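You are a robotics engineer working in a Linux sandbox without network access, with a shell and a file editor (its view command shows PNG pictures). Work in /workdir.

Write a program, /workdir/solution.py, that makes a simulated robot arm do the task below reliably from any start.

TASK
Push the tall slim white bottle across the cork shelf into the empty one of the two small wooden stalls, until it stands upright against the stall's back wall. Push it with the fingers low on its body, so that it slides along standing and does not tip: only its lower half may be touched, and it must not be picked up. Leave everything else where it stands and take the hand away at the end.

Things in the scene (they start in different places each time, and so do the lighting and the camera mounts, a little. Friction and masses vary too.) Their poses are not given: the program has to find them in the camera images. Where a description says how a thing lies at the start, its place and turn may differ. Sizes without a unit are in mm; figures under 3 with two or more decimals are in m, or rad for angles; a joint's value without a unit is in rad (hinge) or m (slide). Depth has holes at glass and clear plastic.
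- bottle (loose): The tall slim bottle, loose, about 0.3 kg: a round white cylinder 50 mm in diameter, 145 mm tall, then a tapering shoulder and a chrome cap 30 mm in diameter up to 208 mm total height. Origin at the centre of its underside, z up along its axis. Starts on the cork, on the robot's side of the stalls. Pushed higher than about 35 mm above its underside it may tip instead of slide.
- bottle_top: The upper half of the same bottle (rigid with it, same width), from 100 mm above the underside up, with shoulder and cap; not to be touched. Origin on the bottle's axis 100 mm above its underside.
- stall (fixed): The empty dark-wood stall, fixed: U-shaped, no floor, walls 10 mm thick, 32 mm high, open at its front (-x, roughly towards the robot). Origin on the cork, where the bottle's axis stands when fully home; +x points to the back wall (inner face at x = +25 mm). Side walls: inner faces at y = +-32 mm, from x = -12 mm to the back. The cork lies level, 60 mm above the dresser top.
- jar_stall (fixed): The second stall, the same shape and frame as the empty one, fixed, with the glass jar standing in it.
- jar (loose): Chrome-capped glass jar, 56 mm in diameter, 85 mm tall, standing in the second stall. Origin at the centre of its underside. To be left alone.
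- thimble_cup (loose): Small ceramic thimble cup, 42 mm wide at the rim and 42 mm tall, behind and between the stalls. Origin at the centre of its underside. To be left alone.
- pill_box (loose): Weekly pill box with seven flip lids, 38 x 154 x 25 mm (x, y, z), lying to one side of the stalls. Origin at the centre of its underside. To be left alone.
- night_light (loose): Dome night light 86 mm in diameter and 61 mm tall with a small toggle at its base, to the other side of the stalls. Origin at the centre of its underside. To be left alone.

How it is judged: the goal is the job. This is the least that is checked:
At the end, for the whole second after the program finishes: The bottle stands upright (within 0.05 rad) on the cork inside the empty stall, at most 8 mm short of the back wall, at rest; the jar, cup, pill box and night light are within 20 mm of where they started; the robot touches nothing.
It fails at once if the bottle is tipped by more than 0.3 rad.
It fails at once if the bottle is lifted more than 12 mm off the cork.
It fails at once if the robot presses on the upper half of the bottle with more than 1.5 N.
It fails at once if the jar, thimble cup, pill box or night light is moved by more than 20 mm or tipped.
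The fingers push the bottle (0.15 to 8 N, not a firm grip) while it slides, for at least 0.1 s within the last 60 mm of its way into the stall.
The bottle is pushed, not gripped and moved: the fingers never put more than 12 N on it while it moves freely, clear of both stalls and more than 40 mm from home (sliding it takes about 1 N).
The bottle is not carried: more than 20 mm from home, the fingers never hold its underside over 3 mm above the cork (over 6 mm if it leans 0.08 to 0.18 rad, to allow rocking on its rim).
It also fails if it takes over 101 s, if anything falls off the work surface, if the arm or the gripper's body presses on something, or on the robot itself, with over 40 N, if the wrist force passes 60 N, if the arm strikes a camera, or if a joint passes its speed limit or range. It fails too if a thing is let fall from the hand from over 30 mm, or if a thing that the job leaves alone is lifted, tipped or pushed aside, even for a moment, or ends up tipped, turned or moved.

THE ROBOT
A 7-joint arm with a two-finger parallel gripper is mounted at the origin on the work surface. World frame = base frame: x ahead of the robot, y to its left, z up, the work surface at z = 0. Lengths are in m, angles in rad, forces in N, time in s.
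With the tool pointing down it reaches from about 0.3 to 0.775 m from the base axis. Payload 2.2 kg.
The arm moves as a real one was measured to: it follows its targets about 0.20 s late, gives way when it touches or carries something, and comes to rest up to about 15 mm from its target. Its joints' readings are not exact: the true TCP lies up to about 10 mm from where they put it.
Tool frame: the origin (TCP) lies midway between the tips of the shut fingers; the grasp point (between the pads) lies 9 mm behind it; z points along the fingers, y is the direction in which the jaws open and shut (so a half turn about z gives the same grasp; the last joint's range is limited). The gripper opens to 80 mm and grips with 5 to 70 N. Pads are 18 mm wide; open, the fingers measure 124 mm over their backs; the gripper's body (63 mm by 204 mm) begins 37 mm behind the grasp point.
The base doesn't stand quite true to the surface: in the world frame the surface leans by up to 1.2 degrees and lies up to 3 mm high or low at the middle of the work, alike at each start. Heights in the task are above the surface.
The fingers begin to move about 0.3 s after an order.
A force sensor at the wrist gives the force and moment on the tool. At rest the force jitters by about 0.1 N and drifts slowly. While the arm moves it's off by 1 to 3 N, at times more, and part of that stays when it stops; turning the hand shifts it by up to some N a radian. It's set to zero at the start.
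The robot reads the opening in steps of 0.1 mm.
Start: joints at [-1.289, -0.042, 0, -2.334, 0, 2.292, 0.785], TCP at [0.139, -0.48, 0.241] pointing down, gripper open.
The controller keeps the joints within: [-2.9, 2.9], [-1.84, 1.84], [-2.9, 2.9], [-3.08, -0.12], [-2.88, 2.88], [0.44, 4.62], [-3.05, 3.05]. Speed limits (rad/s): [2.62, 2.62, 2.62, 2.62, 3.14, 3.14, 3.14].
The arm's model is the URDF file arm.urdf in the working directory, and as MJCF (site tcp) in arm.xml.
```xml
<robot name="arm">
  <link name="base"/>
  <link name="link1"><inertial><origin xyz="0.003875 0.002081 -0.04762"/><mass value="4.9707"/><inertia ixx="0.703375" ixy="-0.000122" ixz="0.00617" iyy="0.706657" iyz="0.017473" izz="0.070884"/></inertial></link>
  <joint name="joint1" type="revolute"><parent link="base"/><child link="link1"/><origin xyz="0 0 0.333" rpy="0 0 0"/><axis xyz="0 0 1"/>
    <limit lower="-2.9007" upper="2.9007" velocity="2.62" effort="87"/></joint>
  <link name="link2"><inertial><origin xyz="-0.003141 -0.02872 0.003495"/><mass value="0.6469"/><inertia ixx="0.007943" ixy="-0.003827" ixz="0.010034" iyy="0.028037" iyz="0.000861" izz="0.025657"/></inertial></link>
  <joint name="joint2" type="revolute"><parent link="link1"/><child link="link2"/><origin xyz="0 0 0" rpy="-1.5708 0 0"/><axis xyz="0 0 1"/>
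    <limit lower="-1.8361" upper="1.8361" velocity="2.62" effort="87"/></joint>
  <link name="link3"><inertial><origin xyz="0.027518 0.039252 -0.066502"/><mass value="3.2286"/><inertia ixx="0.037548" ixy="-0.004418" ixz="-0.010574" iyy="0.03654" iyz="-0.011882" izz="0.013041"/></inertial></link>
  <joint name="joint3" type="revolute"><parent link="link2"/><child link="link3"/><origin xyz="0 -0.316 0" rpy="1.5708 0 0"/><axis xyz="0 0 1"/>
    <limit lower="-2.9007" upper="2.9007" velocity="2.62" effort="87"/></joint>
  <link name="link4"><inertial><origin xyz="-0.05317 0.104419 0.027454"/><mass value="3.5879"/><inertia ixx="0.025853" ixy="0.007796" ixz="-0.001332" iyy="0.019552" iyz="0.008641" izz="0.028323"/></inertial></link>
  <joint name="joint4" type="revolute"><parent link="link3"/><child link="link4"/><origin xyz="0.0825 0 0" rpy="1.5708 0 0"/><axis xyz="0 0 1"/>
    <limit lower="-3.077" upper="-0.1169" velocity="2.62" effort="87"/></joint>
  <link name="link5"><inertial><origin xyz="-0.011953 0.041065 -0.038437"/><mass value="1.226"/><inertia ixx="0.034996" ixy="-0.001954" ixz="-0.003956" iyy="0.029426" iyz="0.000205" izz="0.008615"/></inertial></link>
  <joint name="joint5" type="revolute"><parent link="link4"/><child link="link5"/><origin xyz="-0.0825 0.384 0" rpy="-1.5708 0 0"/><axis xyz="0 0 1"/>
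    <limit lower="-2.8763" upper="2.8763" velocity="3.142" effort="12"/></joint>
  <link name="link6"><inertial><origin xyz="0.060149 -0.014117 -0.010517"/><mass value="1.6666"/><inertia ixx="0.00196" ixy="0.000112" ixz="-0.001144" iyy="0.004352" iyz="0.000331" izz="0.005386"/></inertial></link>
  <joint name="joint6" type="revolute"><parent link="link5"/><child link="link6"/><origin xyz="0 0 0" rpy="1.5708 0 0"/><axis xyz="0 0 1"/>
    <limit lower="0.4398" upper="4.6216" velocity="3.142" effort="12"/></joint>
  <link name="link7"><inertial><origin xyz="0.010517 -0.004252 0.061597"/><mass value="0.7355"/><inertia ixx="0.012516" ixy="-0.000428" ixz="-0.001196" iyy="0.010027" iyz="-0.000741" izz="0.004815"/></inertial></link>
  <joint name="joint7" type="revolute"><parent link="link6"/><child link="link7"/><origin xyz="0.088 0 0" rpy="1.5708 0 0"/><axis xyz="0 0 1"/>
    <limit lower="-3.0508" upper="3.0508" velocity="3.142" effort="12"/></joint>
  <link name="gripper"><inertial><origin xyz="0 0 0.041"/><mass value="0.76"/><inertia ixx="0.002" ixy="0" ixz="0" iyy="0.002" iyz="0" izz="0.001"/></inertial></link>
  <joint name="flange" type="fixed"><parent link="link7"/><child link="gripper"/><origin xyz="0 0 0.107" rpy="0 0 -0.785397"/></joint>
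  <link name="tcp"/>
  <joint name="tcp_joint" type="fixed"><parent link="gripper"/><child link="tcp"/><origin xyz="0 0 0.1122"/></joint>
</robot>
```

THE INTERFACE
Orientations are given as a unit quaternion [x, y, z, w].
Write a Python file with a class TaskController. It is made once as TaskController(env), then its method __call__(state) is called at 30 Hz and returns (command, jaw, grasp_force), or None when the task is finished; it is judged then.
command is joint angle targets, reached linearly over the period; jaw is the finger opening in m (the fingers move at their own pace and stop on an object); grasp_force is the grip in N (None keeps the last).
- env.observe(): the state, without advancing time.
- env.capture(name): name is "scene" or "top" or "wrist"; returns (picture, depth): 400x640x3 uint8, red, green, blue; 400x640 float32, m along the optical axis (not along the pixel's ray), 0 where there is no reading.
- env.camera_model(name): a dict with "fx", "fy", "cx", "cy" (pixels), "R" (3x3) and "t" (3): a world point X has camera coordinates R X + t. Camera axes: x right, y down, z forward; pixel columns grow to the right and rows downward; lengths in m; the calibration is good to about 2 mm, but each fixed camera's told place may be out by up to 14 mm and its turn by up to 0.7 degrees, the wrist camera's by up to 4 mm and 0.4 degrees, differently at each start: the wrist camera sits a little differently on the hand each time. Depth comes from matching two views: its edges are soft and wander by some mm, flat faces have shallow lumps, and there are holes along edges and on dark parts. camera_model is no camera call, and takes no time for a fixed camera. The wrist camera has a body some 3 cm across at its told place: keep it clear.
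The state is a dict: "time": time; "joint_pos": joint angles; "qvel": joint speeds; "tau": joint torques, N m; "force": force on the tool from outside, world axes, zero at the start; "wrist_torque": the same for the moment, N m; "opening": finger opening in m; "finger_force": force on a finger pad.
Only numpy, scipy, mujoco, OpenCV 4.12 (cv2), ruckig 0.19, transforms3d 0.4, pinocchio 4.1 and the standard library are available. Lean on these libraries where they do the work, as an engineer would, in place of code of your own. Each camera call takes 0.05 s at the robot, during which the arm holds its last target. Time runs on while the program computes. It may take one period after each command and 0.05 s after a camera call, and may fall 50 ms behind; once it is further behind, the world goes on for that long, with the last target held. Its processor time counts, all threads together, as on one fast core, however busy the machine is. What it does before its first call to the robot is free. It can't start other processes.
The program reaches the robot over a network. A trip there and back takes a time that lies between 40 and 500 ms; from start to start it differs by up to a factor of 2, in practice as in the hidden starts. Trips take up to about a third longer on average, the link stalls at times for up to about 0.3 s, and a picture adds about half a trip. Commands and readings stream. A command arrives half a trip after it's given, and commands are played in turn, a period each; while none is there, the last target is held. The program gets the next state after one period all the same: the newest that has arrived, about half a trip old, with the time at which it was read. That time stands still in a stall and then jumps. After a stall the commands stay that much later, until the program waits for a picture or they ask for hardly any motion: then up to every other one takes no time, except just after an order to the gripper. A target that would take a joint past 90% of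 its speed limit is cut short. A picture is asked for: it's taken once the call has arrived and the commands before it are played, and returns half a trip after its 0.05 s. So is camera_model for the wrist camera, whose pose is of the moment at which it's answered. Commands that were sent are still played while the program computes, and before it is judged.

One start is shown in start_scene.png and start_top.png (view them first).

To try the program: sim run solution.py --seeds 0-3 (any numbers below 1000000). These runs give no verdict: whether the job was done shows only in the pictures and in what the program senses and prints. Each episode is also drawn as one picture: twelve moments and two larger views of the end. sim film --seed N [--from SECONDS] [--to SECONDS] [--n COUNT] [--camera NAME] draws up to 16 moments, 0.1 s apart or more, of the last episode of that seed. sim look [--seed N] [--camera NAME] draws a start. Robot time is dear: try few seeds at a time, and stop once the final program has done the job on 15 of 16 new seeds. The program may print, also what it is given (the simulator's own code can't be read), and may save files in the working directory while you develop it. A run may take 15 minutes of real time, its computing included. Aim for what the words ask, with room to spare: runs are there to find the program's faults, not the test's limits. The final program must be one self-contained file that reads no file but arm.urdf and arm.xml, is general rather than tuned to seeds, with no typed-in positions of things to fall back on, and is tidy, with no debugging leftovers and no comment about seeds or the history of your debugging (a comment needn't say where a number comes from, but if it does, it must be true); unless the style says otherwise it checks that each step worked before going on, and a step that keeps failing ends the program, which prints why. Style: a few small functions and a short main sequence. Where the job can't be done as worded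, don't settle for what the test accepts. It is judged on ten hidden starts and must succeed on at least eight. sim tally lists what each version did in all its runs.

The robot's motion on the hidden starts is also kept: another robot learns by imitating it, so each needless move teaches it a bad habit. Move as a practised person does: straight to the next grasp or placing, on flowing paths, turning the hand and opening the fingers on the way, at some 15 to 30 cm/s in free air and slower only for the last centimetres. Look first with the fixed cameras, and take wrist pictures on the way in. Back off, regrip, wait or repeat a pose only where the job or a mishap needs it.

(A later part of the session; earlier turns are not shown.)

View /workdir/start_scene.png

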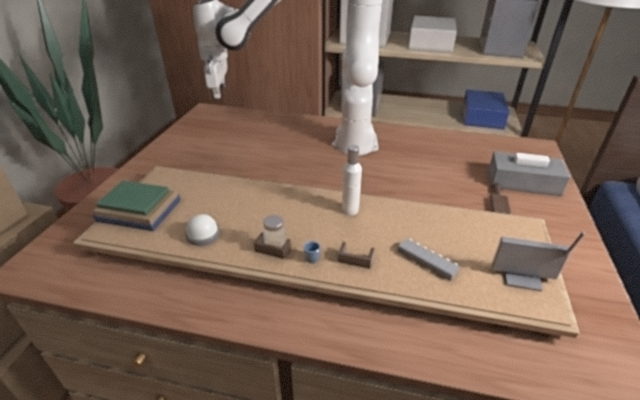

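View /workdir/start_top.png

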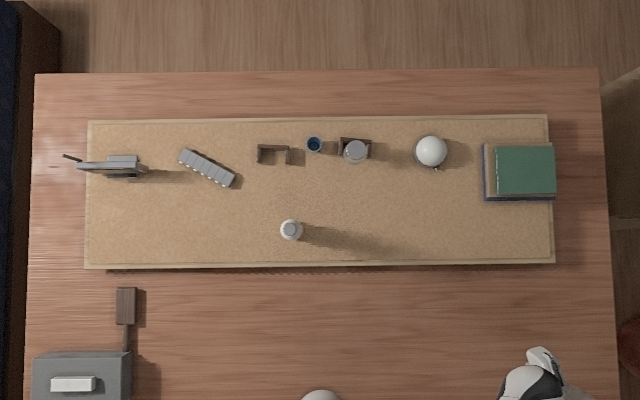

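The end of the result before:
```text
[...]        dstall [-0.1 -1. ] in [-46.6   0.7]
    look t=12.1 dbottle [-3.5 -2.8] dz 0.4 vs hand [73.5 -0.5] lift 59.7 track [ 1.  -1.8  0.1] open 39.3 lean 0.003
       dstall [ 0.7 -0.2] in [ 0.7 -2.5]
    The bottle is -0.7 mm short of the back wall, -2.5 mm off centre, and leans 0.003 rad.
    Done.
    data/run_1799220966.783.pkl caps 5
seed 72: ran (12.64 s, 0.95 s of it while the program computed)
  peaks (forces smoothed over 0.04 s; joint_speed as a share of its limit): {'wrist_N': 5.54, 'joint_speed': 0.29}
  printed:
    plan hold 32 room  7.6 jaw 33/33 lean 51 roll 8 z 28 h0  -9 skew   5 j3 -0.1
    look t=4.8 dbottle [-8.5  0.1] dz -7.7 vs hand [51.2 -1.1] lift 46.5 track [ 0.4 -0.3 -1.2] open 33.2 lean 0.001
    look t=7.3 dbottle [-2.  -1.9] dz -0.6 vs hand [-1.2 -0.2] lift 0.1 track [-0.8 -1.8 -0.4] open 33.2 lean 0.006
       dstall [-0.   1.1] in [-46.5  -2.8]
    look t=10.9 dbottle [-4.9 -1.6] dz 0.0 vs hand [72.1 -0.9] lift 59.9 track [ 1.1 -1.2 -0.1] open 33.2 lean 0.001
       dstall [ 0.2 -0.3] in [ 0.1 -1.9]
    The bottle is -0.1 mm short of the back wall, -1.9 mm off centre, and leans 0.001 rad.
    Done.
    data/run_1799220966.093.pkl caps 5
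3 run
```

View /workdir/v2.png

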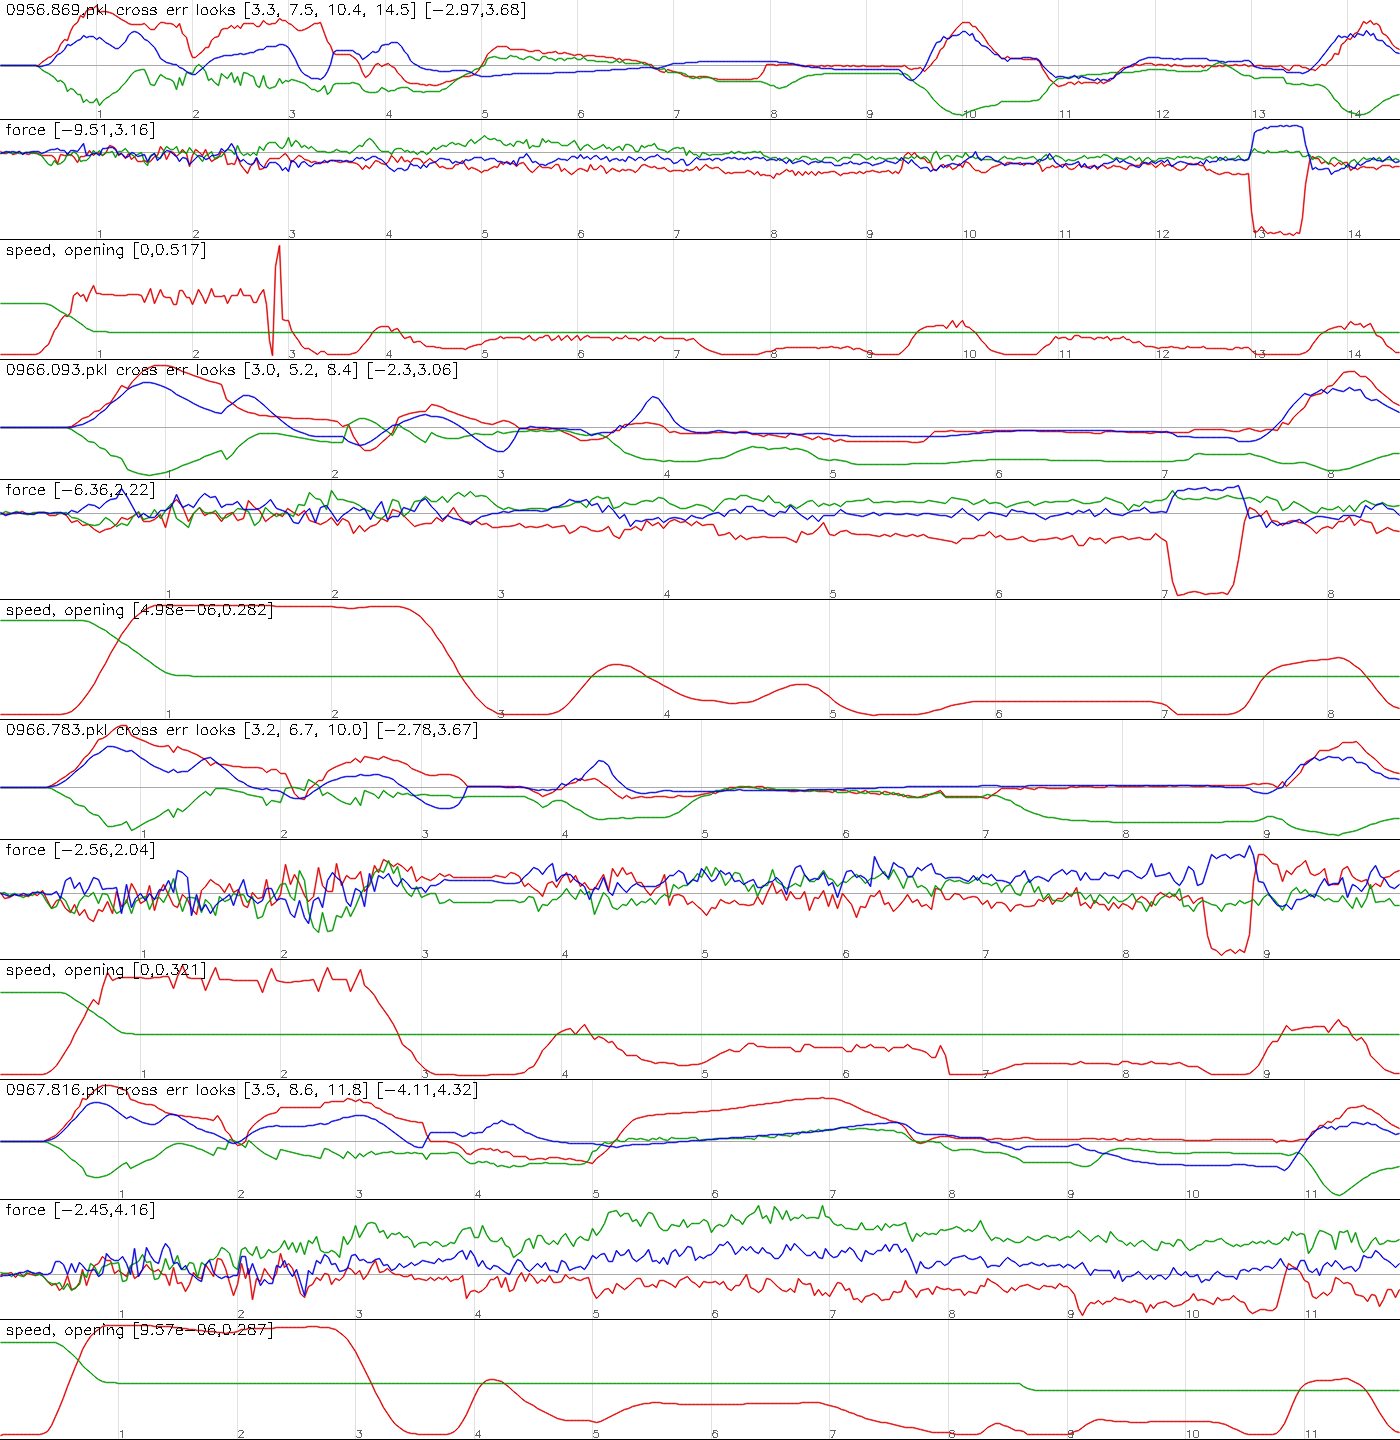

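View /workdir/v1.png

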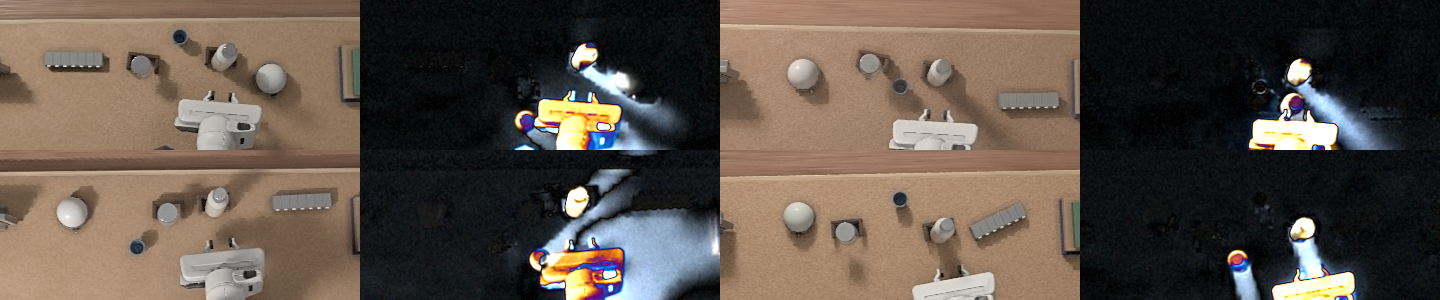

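```bash
cd /workdir; python - <<'E'
import pickle,cv2,numpy as np
d=pickle.load(open('data/run_1799220966.093.pkl','rb'));a,b=d['caps'][0][1][0],d['caps'][-1][1][0]
c=lambda i:i[178:206,306:334]
g=lambda i:cv2.cvtColor(c(i),cv2.COLOR_RGB2GRAY).astype('f4')
print(cv2.findTransformECC(g(a),g(b),np.eye(2,3,dtype='f4'),cv2.MOTION_TRANSLATION))
cv2.imwrite('v1.png',cv2.resize(np.hstack([c(a),c(b)])[...,::-1],None,fx=16,fy=16,interpolation=0))
E
```

View /workdir/v1.png

```bash
cd /workdir; cat solution.py; awk 'length>120' solution.py
```

```text
(0.983614460000436, array([[ 1.        ,  0.        , -0.08094873],
       [ 0.        ,  1.        , -0.74560755]], dtype=float32))
```

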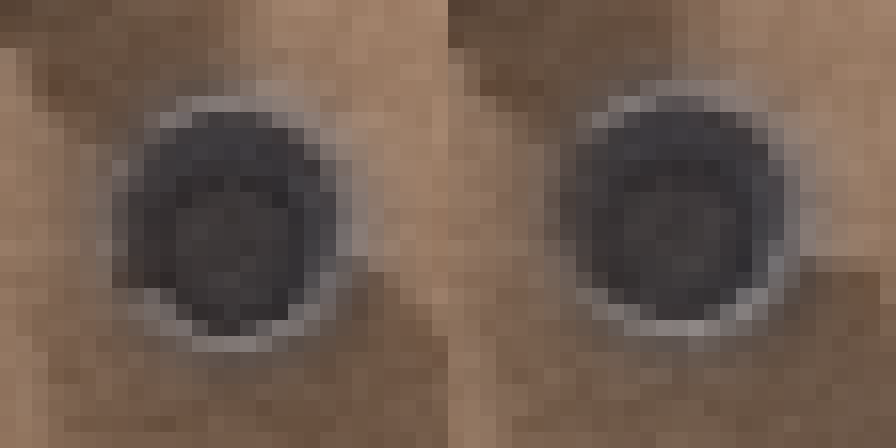

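```text
"""Push the tall bottle into the empty stall with two parted fingertips.

The fingertips form a fork that seats the bottle low on its body and steers it.
The hand leans back, and a little to the left, so that its body and camera stay
clear of the bottle. Hand poses are rows (x, y, lift, heading): x, y is where
the axis of a seated bottle stands, lift is the height above the pushing height.
"""
from dataclasses import dataclass
from typing import NamedTuple

import cv2
import numpy as np
import pinocchio as pin
from scipy import ndimage
from scipy.integrate import cumulative_trapezoid
from scipy.interpolate import BPoly
from scipy.optimize import least_squares
from scipy.spatial.distance import cdist

DT = 1 / 30
ATTEMPTS = 3

# The things.
CORK_HEIGHT = 0.060
BOTTLE_RADIUS, BOTTLE_HEIGHT = 0.025, 0.208
CUP_RADIUS, CUP_HEIGHT = 0.021, 0.042
WALL_HEIGHT = 0.032
WALL_FRONT = 0.012                      # the side walls end this far in front of home
WALL_CENTRES = np.array([[0.030, 0, 0], [0.0115, 0.037, 0], [0.0115, -0.037, 0]])
WALL_HALVES = np.array([[0.005, 0.042, WALL_HEIGHT]] + 2 * [[0.0235, 0.005, WALL_HEIGHT]])
VOXEL = 0.004                           # of the map, which covers the arm's reach ahead
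GRID_CORNER, GRID_SHAPE = np.array([0.30, -0.48, 0]), (140, 240, 32)

# The push. Fork settings are jaw, lean, roll, height, and a wider jaw for steep steering.
FORK_USUAL = np.array([0.036, np.radians(48), np.radians(8), 0.026, 0.0])
FORK_SPECIAL = np.array([[0.028, np.radians(34), np.radians(15), 0.028, 0.0],     # high on the right
                         [0.028, np.radians(52), np.radians(1), 0.029, 0.0]])     # high on the left
FORK_LEAST = np.array([0.022, np.radians(27), np.radians(0), 0.023, -1e-4])
FORK_MOST = np.array([0.040, np.radians(53), np.radians(17), 0.030, 0.020])
WIDEST_JAW = 0.045
HOLD = np.radians(18)                   # wanted margin between the steering and the fork's cone
SEATING = 0.005                         # straight push that seats the bottle before it is steered
ENTRY = 0.045                           # the bottle is lined up this far from home
PRESS = 0.005                           # target beyond home; the soft arm makes a few N of it
HOME_GAP = 0.004
STANDOFF, HOVER = 0.060, 0.040          # the hand looks from at least this far back and up
ROOM, LEAST_ROOM = 0.020, 0.005         # distance to other things: wanted, and allowed
BERTH = 0.042                           # wanted while only the top camera has placed them
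AIR_SPEED, PUSH_SPEED, TOUCH_SPEED, JOINT_SPEED = 0.28, 0.08, 0.035, 1.2
FORCE_LIMIT = 14.0

# The arm, fitted to its recorded motion and wrist pictures.
READING_OFFSETS = np.array([-0.8, 6.6, 8.0, 1.1, 17.5, -4.6, 3.1]) * 1e-3
JOINT_STIFFNESS, TOOL_STIFFNESS = np.diag([53, 38, 55, 30, 34, 28, 11.5]), np.diag([270] * 3 + [7] * 3)
JOINT_DAMPING, TOOL_DAMPING = np.diag([6, 8, 5, 5.3, 3.4, 2.5, 1.5]), np.diag([22] * 3 + [1.3] * 3)
FRICTION = np.array([0.78, 1.03, 0.55, 0.82, 1.16, 0.53, 0.37])
TORQUE_BIAS = np.array([-0.18, -0.80, -0.27, 0.23, 0.09, 0.36, 0.14])

# Spheres (x, y, z, radius): the camera and the edges of the gripper's body, and the shut fingers,
# in the tool frame; the wrist, in the frame of link 5.
BODY = np.array([[0.082, -0.021, -0.091, 0.015]]
                + [[x, y, z, 0] for y in np.linspace(-0.102, 0.102, 9)
                   for x, z in [(0.021, -0.046), (0, -0.046), (-0.021, -0.046), (-0.032, -0.085)]])
FINGERS = np.array([[0, side * y, z, 0.009] for y, z in [(0.007, -0.009), (0.013, -0.03)] for side in (1, -1)])
WRIST = np.array([[0, 0, 0, 0.060], [0, 0.085, 0, 0.050]])
HAND_RADII = np.r_[BODY[:, 3], FINGERS[:, 3]]
BASE_RADIUS = 0.075
PAD_WIDTH, TIP_THICKNESS = 0.018, 0.015
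NEAREST_DEPTH = 0.058                   # the wrist camera's readings are not true closer than this

MODEL = pin.buildModelFromUrdf("arm.urdf")
DATA = MODEL.createData()
TCP = MODEL.getFrameId("tcp")
rpy = pin.rpy.rpyToMatrix


class Failure(Exception):
    """The job cannot go on."""


class Mishap(Exception):
    """This attempt went wrong, but another may work."""


# ---------------------------------------------------------------- geometry

def unit(angle):
    return np.stack([np.cos(angle), np.sin(angle)], -1)


def turned(xy, angle):
    c, s = np.cos(angle), np.sin(angle)
    return np.stack([c * xy[..., 0] - s * xy[..., 1], s * xy[..., 0] + c * xy[..., 1]], -1)


def bezier(controls, count):
    return BPoly(np.asarray(controls)[:, None], [0, 1])(np.linspace(0, 1, count))


def above(plane, points):
    """World points as (x, y of their foot on the cork, height above it)."""
    height = points[..., 2] - plane[0] - points[..., :2] @ plane[1:]
    return np.concatenate([points[..., :2] + height[..., None] * plane[1:], height[..., None]], -1)


def wall_distance(stall, points):
    """Signed distance of points (x, y, height) from the walls of a stall (x, y, yaw)."""
    local = np.c_[turned(points[:, :2] - stall[:2], -stall[2]), points[:, 2]]
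    out = np.abs(local[:, None] - WALL_CENTRES) - WALL_HALVES
    return (np.linalg.norm(np.maximum(out, 0), axis=2) + np.minimum(out.max(2), 0)).min(1)


class Fork(NamedTuple):
    """How the hand is held to push."""
    jaw: float
    lean: float             # back from upright
    roll: float             # to the left
    height: float           # of the fingertips' leading corners above the cork

    def rotation(self):
        """The tool's orientation at heading zero."""
        return rpy(-self.roll, 0, 0) @ rpy(0, -self.lean, 0) * [1, -1, -1]

    def cone(self):
        """The greatest angle between heading and travel at which the bottle stays seated."""
        return np.arcsin(self.jaw / 2 * np.cos(self.roll) / BOTTLE_RADIUS)

    def depth(self):
        """How far the seated bottle's axis is ahead of the corners."""
        return BOTTLE_RADIUS * np.cos(self.cone())

    def tcp(self):
        """The TCP from the foot of the seated bottle, at heading zero."""
        return [-self.depth(), 0, self.height] - self.rotation() @ [PAD_WIDTH / 2, 0, 0]

    def spheres(self):
        """The hand's spheres from the foot of the seated bottle, at heading zero."""
        fingers = FINGERS[:, :3] + np.sign(FINGERS[:, 1:2]) * [0, self.jaw / 2, 0]
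        return np.vstack([BODY[:, :3], fingers]) @ self.rotation().T + self.tcp()


@dataclass
class Scene:
    plane: np.ndarray       # the cork: z = plane @ (1, x, y)
    bottle: np.ndarray      # x, y
    stall: np.ndarray       # x, y, yaw
    field: np.ndarray       # voxel grid of signed distances to everything but the cork and the bottle
    corner: np.ndarray      # the grid's first voxel
    lean: float = 0.0       # of the bottle

    def room(self, points):
        index = np.moveaxis((points - self.corner) / VOXEL, -1, 0)
        return ndimage.map_coordinates(self.field, index, order=1, mode="nearest")

    def bottle_in_stall(self):
        return turned(self.bottle - self.stall[:2], -self.stall[2])

    def lined_up(self):
        """Whether a nearly straight push takes the bottle between the side walls."""
        x, y = self.bottle_in_stall()
        return x > -2 * ENTRY and abs(y) < 0.008 + 0.3 * abs(x)


# ---------------------------------------------------------------- seeing

def rays(camera, shape):
    """The camera's place and each pixel's ray per unit of depth, in the world."""
    v, u = np.indices(shape)
    local = np.dstack([(u - camera["cx"]) / camera["fx"], (v - camera["cy"]) / camera["fy"], np.ones(shape)])
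    return -camera["R"].T @ camera["t"], local @ camera["R"]


def fit_cork(points, plane):
    terms, z = np.c_[np.ones(len(points)), points[:, :2]], points[:, 2]
    for gate in (0.03, 0.012, 0.006, 0.003):
        off = z - terms @ plane
        near = np.abs(off) < 0.03
        if near.sum() < 500:
            raise Failure("the cork shelf is not in view")
        near &= np.abs(off - np.median(off[near])) < gate
        plane = np.linalg.lstsq(terms[near], z[near], rcond=None)[0]
    return plane


def spot_bottle(points, valid):
    """The bottle's place and pixels in the top view: the one slim thing of its height."""
    labels, _ = ndimage.label(valid & (points[..., 2] > 0.11), np.ones((3, 3)))
    for label in np.flatnonzero(np.bincount(labels.ravel()) > 60)[1:]:
        blob = points[labels == label]
        top = blob[blob[:, 2] > 0.155]
        if (len(top) > 30 and abs(np.percentile(top[:, 2], 90) - BOTTLE_HEIGHT) < 0.025
                and np.ptp(blob[:, :2], axis=0).max() < 0.09):
            return top[:, :2].mean(0), ndimage.binary_dilation(labels == label, iterations=5)
    raise Failure("the bottle is not in the top view")


def best_match(heights, template):
    """Where a square template fits a height map best: the relative misfit and the corner's cell."""
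    misfit = cv2.matchTemplate(heights.astype(np.float32), template.astype(np.float32), cv2.TM_SQDIFF)
    return misfit.min() / np.sum(template ** 2), np.unravel_index(misfit.argmin(), misfit.shape)


def spot_stall(heights):
    """The empty stall in a height map: U-shaped walls with bare cork in and around them."""
    cells = np.c_[(np.indices((29, 29)).reshape(2, -1).T - 14) * VOXEL, np.zeros(29 * 29)]
    heights = np.minimum(heights, 0.05)

    def model(stall):
        return WALL_HEIGHT * np.clip(0.5 - wall_distance(stall, cells) / 0.008, 0, 1)

    misfit, (i, j), yaw = min((*best_match(heights, model(np.array([0, 0, yaw])).reshape(29, 29)), yaw)
                              for yaw in np.radians(np.arange(-48, 49, 6)))
    if misfit > 0.75:
        raise Failure("the empty stall is not in the top view")
    patch = heights[i:i + 29, j:j + 29].ravel()
    stall = least_squares(lambda s: model(s) - patch, [0, 0, yaw], x_scale=[1, 1, 30]).x
    return stall + [*(GRID_CORNER[:2] + VOXEL * np.array([i + 14, j + 14])), 0]


def with_full_cup(heights):
    """The height map with the cup at its true size: its thin rim shows only as a low ring."""
    radii = VOXEL * np.linalg.norm(np.indices((15, 15)) - 7, axis=0)
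    _, (i, j) = best_match(heights, 0.025 * np.exp(-((radii - 0.018) / 0.006) ** 2))
    cup = np.zeros_like(heights)
    cup[i:i + 15, j:j + 15] = (CUP_HEIGHT + VOXEL) * (radii < CUP_RADIUS + VOXEL / 4)
    return np.maximum(heights, cup)


def survey(env):
    """Map the shelf with the top camera."""
    depth = env.capture("top")[1]
    origin, ray = rays(env.camera_model("top"), depth.shape)
    world, valid = origin + ray * depth[..., None], depth > 0
    cell = np.rint((world[..., :2] - GRID_CORNER[:2]) / VOXEL)
    inside = np.all((cell >= 0) & (cell < GRID_SHAPE[:2]), -1)
    plane = fit_cork(world[valid & inside][::5], np.array([CORK_HEIGHT, 0, 0]))
    points = above(plane, world)
    bottle, bottle_pixels = spot_bottle(points, valid & inside)

    # Large holes in the depth are glass or clear plastic: count them as low things.
    holes = ndimage.binary_opening(~valid, np.ones((3, 3)))
    start, step = above(plane, origin), above(plane, origin + ray[holes]) - above(plane, origin)
    points[holes] = start + step * (0.025 - start[2]) / step[:, 2:]
    points = points[(valid | holes) & ~bottle_pixels]
    cell = np.rint((points[:, :2] - GRID_CORNER[:2]) / VOXEL).astype(int)
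    inside = np.all((cell >= 0) & (cell < GRID_SHAPE[:2]), 1)
    heights = np.zeros(GRID_SHAPE[:2])
    np.maximum.at(heights, tuple(cell[inside].T), points[inside, 2])

    labels, _ = ndimage.label(heights > 0.012, np.ones((3, 3)))
    things = (labels > 0) & (np.bincount(labels.ravel())[labels] > 5)
    solid = with_full_cup(heights * things)[..., None] > VOXEL * np.arange(GRID_SHAPE[2])
    inside_by = np.maximum(ndimage.distance_transform_cdt(solid) - 1, 0)
    field = VOXEL * (ndimage.distance_transform_edt(~solid) - inside_by)
    return Scene(plane, bottle, spot_stall(heights), field, GRID_CORNER.copy())


def fit_bottle(points, expected):
    """The bottle's foot and its lean, from the side of it that the wrist camera sees."""
    side = points[(np.linalg.norm(points[:, :2] - expected, axis=1) < 0.10)
                  & (points[:, 2] > 0.036) & (points[:, 2] < 0.14)]
    side = side[::len(side) // 600 + 1]
    centres = expected + VOXEL * (np.indices((33, 33)).reshape(2, -1).T - 16)
    votes = np.abs(cdist(centres, side[:, :2]) - BOTTLE_RADIUS) < 0.003
    best = votes.sum(1).argmax()
    if votes[best].sum() < 100:
        raise Failure("the bottle is not in the wrist view")
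    side = side[np.linalg.norm(side[:, :2] - centres[best], axis=1) < BOTTLE_RADIUS + 0.01]

    def misfit(axis):
        return np.linalg.norm(side[:, :2] - axis[:2] - side[:, 2:] * axis[2:], axis=1) - BOTTLE_RADIUS

    axis = least_squares(misfit, [*centres[best], 0, 0], loss="cauchy", f_scale=0.001, x_scale=[1, 1, 10, 10]).x
    return axis[:2], np.linalg.norm(axis[2:])


def fit_stall(points, stall, bottle):
    """Refine the stall's place from the walls that show beside the bottle."""
    walls = points[(points[:, 2] > 0.008) & (points[:, 2] < 0.04)
                   & (np.linalg.norm(points[:, :2] - bottle, axis=1) > BOTTLE_RADIUS + 0.005)]
    walls = walls[wall_distance(stall, walls) < 0.018]
    walls = walls[::len(walls) // 400 + 1]

    def misfit(shift):
        return wall_distance(stall + [*shift, 0], walls)

    shifts = 0.003 * (np.indices((11, 11)).reshape(2, -1).T - 5)
    guess = min(shifts, key=lambda shift: np.minimum(np.abs(misfit(shift)), 0.004).sum())
    if np.sum(np.abs(misfit(guess)) < 0.003) < 60:
        raise Failure("the stall is not in the wrist view")
    return stall + [*least_squares(misfit, guess, loss="cauchy", f_scale=0.001, x_scale=0.01).x, 0]


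# ---------------------------------------------------------------- kinematics

def tool_pose(q):
    pin.framesForwardKinematics(MODEL, DATA, q)
    return DATA.oMf[TCP].copy()


def jacobian(q):
    return pin.computeFrameJacobian(MODEL, DATA, q, TCP, pin.LOCAL_WORLD_ALIGNED)


def joint_room(path):
    return np.minimum(path - MODEL.lowerPositionLimit, MODEL.upperPositionLimit - path)


def solve_rows(rows, fork, plane, q):
    """Joint angles along hand rows, carrying on from q with the least motion; None if out of reach."""
    path, tcp, lean = [], fork.tcp(), fork.rotation()
    for x, y, lift, heading in rows:
        place = [x, y, plane @ [1, x, y] + lift] + rpy(0, 0, heading) @ tcp
        rotation = rpy(0, 0, heading) @ lean
        for _ in range(40):
            pose = tool_pose(q)
            error = np.r_[place - pose.translation, pin.log3(rotation @ pose.rotation.T)]
            if np.abs(error).max() < 2e-5:
                break
            jac = jacobian(q)
            step = jac.T @ np.linalg.solve(jac @ jac.T + 1e-5 * np.eye(6), error)
            q = q + step / max(1, np.abs(step).max() / 0.2)
        else:
            return None
        path.append(q)
    return np.array(path) if joint_room(np.array(path)).min() > 0.06 else None


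def arm_spheres(path):
    """The centres of the hand's spheres, the fingers parted, and then the wrist's, along a joint path."""
< truncated lines 331-401 >
...off_bottle = np.linalg.norm(body[:, :2], axis=1) - BOTTLE_RADIUS - BODY[:, 3]
    tip_to_wall = (home_fork.depth() * np.cos(skew) - WALL_FRONT
                   - (home_fork.jaw / 2 + TIP_THICKNESS) * abs(np.sin(skew)))
    spare = np.r_[off_bottle[0] - 0.012, off_bottle[1:].min() - 0.009, body[:, 2].min() - 0.017,
                  0.033 - fork.height - fork.jaw / 2 * np.sin(fork.roll), tip_to_wall - 0.004]
    return hold, room, spare


def optimise_route(scene, bow, settings, habit):
    """The shortest, smoothest route with good margins. The search starts from a path bowed by the angle
    bow and from the given fork settings; habit weighs how closely it keeps to those."""
    yaw, blend = scene.stall[2], bezier(np.eye(6), 24)

    def cost(free):
        route = build_route(free, scene, blend)
        hold, room, spare = route_margins(route, scene)
        heading, steer, pace = free[:18].reshape(3, 6)
        end = turned(route.rows[-1, :2] - scene.stall[:2], -yaw) + [ENTRY, 0]
        return np.r_[2 * pace, 1.5 * np.diff(heading), 0.3 * steer, 0.3 * np.diff(steer), 4 * (heading[-1] - yaw),
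                     habit * (free[18:] - settings) * [60, 2, 3, 60, 60],
                     500 * end[0], 100 * end[1], 1000 * shortfall(0.007, 0.014 - abs(end[1])),
                     2.5 * shortfall(HOLD, hold), 15 * shortfall(0.6 * HOLD, hold),
                     40 * shortfall(ROOM, room), 200 * shortfall(ROOM / 2, room), 2500 * shortfall(0, spare),
                     5 * shortfall(np.abs(heading), 0.9)]

    chord = turned(scene.stall[:2] - scene.bottle, -yaw) - [ENTRY, 0]
    bearing = np.arctan2(chord[1], chord[0])
    course = bearing * np.array([1, 1, 1, 1, 1, 0.3]) + bow * np.sign(bearing) * np.linspace(1, -1, 6)
    heading = 0.5 * course * [1, 1, 1, 1, 0.7, 0]
    start = np.r_[yaw + heading, course - heading, np.linalg.norm(chord) * np.ones(6) + 0.01, settings + 1e-4]
    bounds = np.r_[[-np.inf] * 12, [0.004] * 6, FORK_LEAST], np.r_[[np.inf] * 18, FORK_MOST]
    scale = np.r_[[1] * 12, [0.2] * 6, 0.02, 0.5, 0.3, 0.01, 0.02]
    best = least_squares(cost, start, bounds=bounds, x_scale=scale, ftol=2e-3, max_nfev=40)
    return best.cost, build_route(best.x, scene, bezier(np.eye(6), 40))


def candidate_routes(scene):
    """Workable routes: one with the usual fork if it leaves ample room, then those with a fork to suit."""
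    def workable(route, least_hold, least_room):
        hold, room, spare = route_margins(route, scene)
        end = turned(route.rows[-1, :2] - scene.stall[:2], -scene.stall[2]) + [ENTRY, 0]
        return (hold.min() > least_hold and room.min() > least_room and spare.min() > -0.002
                and np.abs(end).max() < 0.009)

    _, route = optimise_route(scene, 0.0, FORK_USUAL, habit=30)
    if workable(route, 0.75 * HOLD, 0.7 * ROOM):
        yield route._replace(fork=route.home_fork)
    for settings in (FORK_USUAL, *FORK_SPECIAL):
        found = [optimise_route(scene, bow, settings, habit=1) for bow in (0.0, 0.7, -0.7)]
        for _, route in sorted(found, key=lambda result: result[0]):
            if workable(route, 0.35 * HOLD, LEAST_ROOM):
                yield route


def choose_posture(route, scene):
    """Joint angles at the standoff from which the whole push takes the least joint motion, or None."""
    standoffs = np.array([backed_off(route.rows[0], STANDOFF, HOVER + up) for up in np.arange(0, 0.11, 0.02)])
    standoff = standoffs[np.minimum(hand_room(standoffs, route.fork, scene).min(1), BERTH).argmax()]
    home = np.r_[scene.stall[:2], 0, route.rows[-1, 3]]
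    rows = np.vstack([np.linspace([0.55, 0, 0, 0], standoff, 3, endpoint=False),
                      glide(standoff, route.rows[0])[::4], route.rows[::2], np.linspace(route.rows[-1], home, 3)])
    options = []
    for elbow in np.linspace(-0.9, 0.9, 7):
        path = solve_rows(rows, route.fork, scene.plane, np.array([-0.8 * elbow, 0.7, elbow, -2.4, 0, 4, 0.785]))
        if path is not None:
            path = path[3:]
            room = arm_room(arm_spheres(path), scene)[:, -len(WRIST):].min()
            effort = np.linalg.norm(np.diff(path, axis=0), axis=1).sum() + 0.4 * abs(elbow)
            if room > 2 * LEAST_ROOM:
                options.append((effort + 50 * shortfall(ROOM, room) + 10 * shortfall(0.15, joint_room(path).min()), path[0]))
    return min(options, key=lambda option: option[0])[1] if options else None


def plan_approach(start, goal, scene):
    """A short, smooth joint path to the standoff that keeps clear of everything, or None."""
    straight = np.linspace(start, goal, 4)
    wanted = np.minimum(arm_room(arm_spheres([start, goal]), scene, scene.bottle).min(0), BERTH)

    def path(bend, count):
        return bezier(straight + np.pad(bend.reshape(2, 7), ((1, 1), (0, 0))), count)

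    def cost(bend):
        joints = path(bend, 24)
        centres = arm_spheres(joints)
        return np.r_[0.5 * bend, 20 * np.diff(centres[:, len(BODY)], axis=0).ravel(),
                     150 * shortfall(wanted, arm_room(centres, scene, scene.bottle)).max(1),
                     30 * shortfall(0.08, joint_room(joints).min(1))]

    inverse = np.linalg.pinv(jacobian(goal))[:, :3]
    for away in ([-0.08, 0, 0.05], [-0.2, 0, 0.1], [-0.05, 0, 0.4]):
        joints = path(least_squares(cost, np.r_[np.zeros(7), inverse @ away], ftol=2e-3, max_nfev=30).x, 60)
        room = arm_room(arm_spheres(joints), scene, scene.bottle)
        if np.all(room > 0.75 * wanted - 0.001) and joint_room(joints).min() > 0.05:
            return joints
    return None


def plan(start, scene):
    """A route for the bottle, and the joint path that brings the hand behind it."""
    for route in candidate_routes(scene):
        goal = choose_posture(route, scene)
        approach = None if goal is None else plan_approach(start, goal, scene)
        if approach is not None:
            return route, approach
    raise Failure("found no way to the stall that keeps the bottle and the hand clear of the other things")


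def glide(start, contact):
    """Rows from the standoff down to the bottle, level for the last stretch."""
    gap = min(np.linalg.norm(contact[:2] - start[:2]), STANDOFF)
    return bezier([start, *[backed_off(contact, share * gap) for share in (0.7, 0.5, 0.25, 0)]], 20)


def timed(path, speeds, ease):
    """Sample a joint path at the control rate within tool and joint speeds, easing in and out."""
    places = np.array([tool_pose(q).translation for q in path])
    spans = np.maximum(np.linalg.norm(np.diff(places, axis=0), axis=1) / speeds,
                       np.abs(np.diff(path, axis=0)).max(1) / JOINT_SPEED)
    clock = np.r_[0, np.cumsum(spans + 1e-6)]
    window = np.hanning(round(ease / DT) + 2)
    ticks = np.arange(-len(window), clock[-1] / DT + len(window)) * DT
    samples = np.array([np.interp(ticks, clock, joint) for joint in path.T])
    return np.array([np.convolve(joint, window / window.sum(), "valid") for joint in samples]).T[2:]


def stroke_home(start, scene):
    """Rows that centre the bottle in the stall's mouth and press it lightly against the back wall."""
    short = -scene.bottle_in_stall()[0]
    ahead = np.outer([-0.7 * short, -0.45 * short, PRESS], unit(scene.stall[2]))
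    return bezier([start] + [np.r_[scene.stall[:2] + xy, 0, start[3]] for xy in ahead], 15)


# ---------------------------------------------------------------- the robot

class Robot:
    """Moves and wrist pictures. The generators yield one order per control period."""

    def __init__(self, env):
        self.env = env
        self.state = env.observe()
        self.q = self.measured()                        # where the arm is meant to be
        self.fork = None
        self.sliding = np.zeros(7)                      # the way each joint last moved, -1 to 1
        origin, ray = rays(env.camera_model("wrist"), (400, 640))
        tool = tool_pose(np.array(self.state["joint_pos"]))
        self.eye, self.rays = tool.actInv(origin), ray[::3, ::3] @ tool.rotation

    def measured(self):
        return self.state["joint_pos"] + READING_OFFSETS

    def row(self, scene, q=None):
        """The hand row at joint angles q, by default where the arm is meant to be."""
        pose = tool_pose(self.q if q is None else q)
        heading = pin.rpy.matrixToRpy(pose.rotation @ self.fork.rotation().T)[2]
        x, y, z = pose.translation - rpy(0, 0, heading) @ self.fork.tcp()
        return np.array([x, y, z - scene.plane @ [1, x, y], heading])

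    def order(self, q, velocity=np.zeros(7), acceleration=np.zeros(7)):
        """The order that brings the arm to q, with its friction, damping and inertia fed forward."""
        self.sliding = np.clip(self.sliding + np.clip((q - self.q) / 0.001, -0.4, 0.4), -1, 1)
        self.q, jac = q, jacobian(q)
        torque = (TORQUE_BIAS + FRICTION * self.sliding + (JOINT_DAMPING + jac.T @ TOOL_DAMPING @ jac) @ velocity
                  + pin.crba(MODEL, DATA, q) @ acceleration)
        lead = np.linalg.solve(JOINT_STIFFNESS + jac.T @ TOOL_STIFFNESS @ jac, torque)
        return q + lead - READING_OFFSETS, self.fork.jaw, None

    def follow(self, path, speeds, ease=0.4, guarded=True):
        """Follow a joint path; if guarded, stop short when the hand meets resistance."""
        samples = timed(path, speeds, ease)
        velocities = np.gradient(samples, DT, axis=0)
        for motion in zip(samples, velocities, np.gradient(velocities, DT, axis=0)):
            if guarded and np.linalg.norm(self.state["force"]) > FORCE_LIMIT:
                yield from self.follow(np.array([self.q, self.measured()]), AIR_SPEED, guarded=False)
                raise Mishap("the hand met resistance")
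            yield self.order(*motion)

    def sweep(self, rows, speeds, scene, **options):
        """Follow hand rows, of which the first is the present one."""
        path = solve_rows(rows[1:], self.fork, scene.plane, self.q)
        if path is None:
            raise Mishap("the move leaves the arm's reach")
        yield from self.follow(np.vstack([self.q, path]), speeds, **options)

    def wrist_cloud(self):
        """What the wrist camera sees besides the hand, as world points, once the arm is at rest."""
        for _ in range(6):
            for _ in range(6):
                yield self.order(self.q)
            depth = self.env.capture("wrist")[1][::3, ::3]
            self.state = self.env.observe()
            if np.linalg.norm(jacobian(self.q)[:3] @ self.state["qvel"]) < 0.015:
                local = (self.eye + self.rays * depth[..., None])[depth > NEAREST_DEPTH]
                fingers = (local[:, 0] < 0.016) & (local[:, 2] < 0.004)
                body = (local[:, 0] < 0.026) & (local[:, 2] < -0.04)
                tool = tool_pose(self.measured())
                return local[~fingers & ~body] @ tool.rotation.T + tool.translation
        raise Failure("the arm does not come to rest")


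# ---------------------------------------------------------------- the job

def look(robot, scene, expected):
    """Update the cork's height and the bottle from a wrist picture; returns its points above the cork."""
    world = yield from robot.wrist_cloud()
    plane = fit_cork(world[np.linalg.norm(world[:, :2] - expected, axis=1) < 0.15][::2], scene.plane)
    points = above(plane, world)
    scene.bottle, scene.lean = fit_bottle(points, expected)
    scene.plane[0] += (plane - scene.plane) @ np.r_[1, scene.bottle]
    return points


def push_to_entry(robot, scene):
    route, approach = plan(robot.q, scene)
    robot.fork = route.fork
    yield from robot.follow(approach, AIR_SPEED, ease=0.7)
    yield from look(robot, scene, scene.bottle)

    # The bottle ties the map to the arm's own frame.
    shift = scene.bottle - route.rows[0, :2]
    route.rows[:, :2] += shift
    scene.stall[:2] += shift
    scene.corner[:2] += shift

    rows = np.vstack([glide(robot.row(scene), route.rows[0]), route.rows[1:]])
    touching = np.linalg.norm(rows[1:, :2] - scene.bottle, axis=1) < 0.010
    speeds = np.select([touching, rows[1:, 2] > 0.002], [TOUCH_SPEED, AIR_SPEED / 2], PUSH_SPEED)
    yield from robot.sweep(rows, speeds, scene)

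    # Wide fingers would hit the side walls: make room for them to narrow without gripping.
    room = route.home_fork.depth() - route.fork.depth()
    if room > 0.002:
        yield from robot.sweep(np.array([rows[-1], backed_off(rows[-1], room + 0.002)]), PUSH_SPEED, scene)
        robot.fork = route.home_fork
    points = yield from look(robot, scene, rows[-1, :2])
    scene.stall = fit_stall(points, scene.stall, scene.bottle)


def push_home(robot, scene):
    if not scene.lined_up():
        raise Mishap("the bottle is not lined up with the stall")
    start = robot.row(scene)
    lead_in = glide(start, np.r_[scene.bottle, 0, start[3]]) if start[2] > HOVER / 2 else [start]
    rows = np.vstack([lead_in, stroke_home(lead_in[-1], scene)[1:]])
    yield from robot.sweep(rows, np.where(rows[1:, 2] > 0.002, PUSH_SPEED, TOUCH_SPEED), scene)


def withdraw_and_check(robot, scene):
    """Draw the fingers straight back off the bottle, then up; whether the bottle is home."""
    start = robot.row(scene)
    if start[2] < HOVER / 2:
        scene.bottle = start[:2]
        rows = glide(backed_off(start, 1.3 * STANDOFF, 1.5 * HOVER), start)[::-1]
        yield from robot.sweep(rows, AIR_SPEED / 2, scene, guarded=False)
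    points = yield from look(robot, scene, scene.bottle)
    if scene.lined_up():
        scene.stall = fit_stall(points, scene.stall, scene.bottle)
    x, y = scene.bottle_in_stall()
    print(f"The bottle is {-1000 * x:.1f} mm short of the back wall, {1000 * y:.1f} mm off centre, "
          f"and leans {scene.lean:.3f} rad.")
    return x > -HOME_GAP and abs(y) < 0.012 and scene.lean < 0.04


def do_job(robot):
    scene = survey(robot.env)
    for attempt in range(ATTEMPTS):
        try:
            if attempt == 0 or not scene.lined_up():
                yield from push_to_entry(robot, scene)
            yield from push_home(robot, scene)
        except Mishap as mishap:
            print(f"Backing off: {mishap}.")
        if (yield from withdraw_and_check(robot, scene)):
            print("Done.")
            return
    raise Failure(f"the bottle is not home after {ATTEMPTS} attempts")


class TaskController:
    def __init__(self, env):
        self.robot = Robot(env)
        self.orders = do_job(self.robot)

    def __call__(self, state):
        self.robot.state = state
        try:
            return next(self.orders, None)
        except (Failure, Mishap) as reason:
            print(f"Giving up: {reason}.")
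            return None
    xy = scene.bottle + SEATING * unit(heading[0]) + cumulative_trapezoid(velocity, axis=0, initial=0) / (len(blend) - 1)
                options.append((effort + 50 * shortfall(ROOM, room) + 10 * shortfall(0.15, joint_room(path).min()), path[0]))
```

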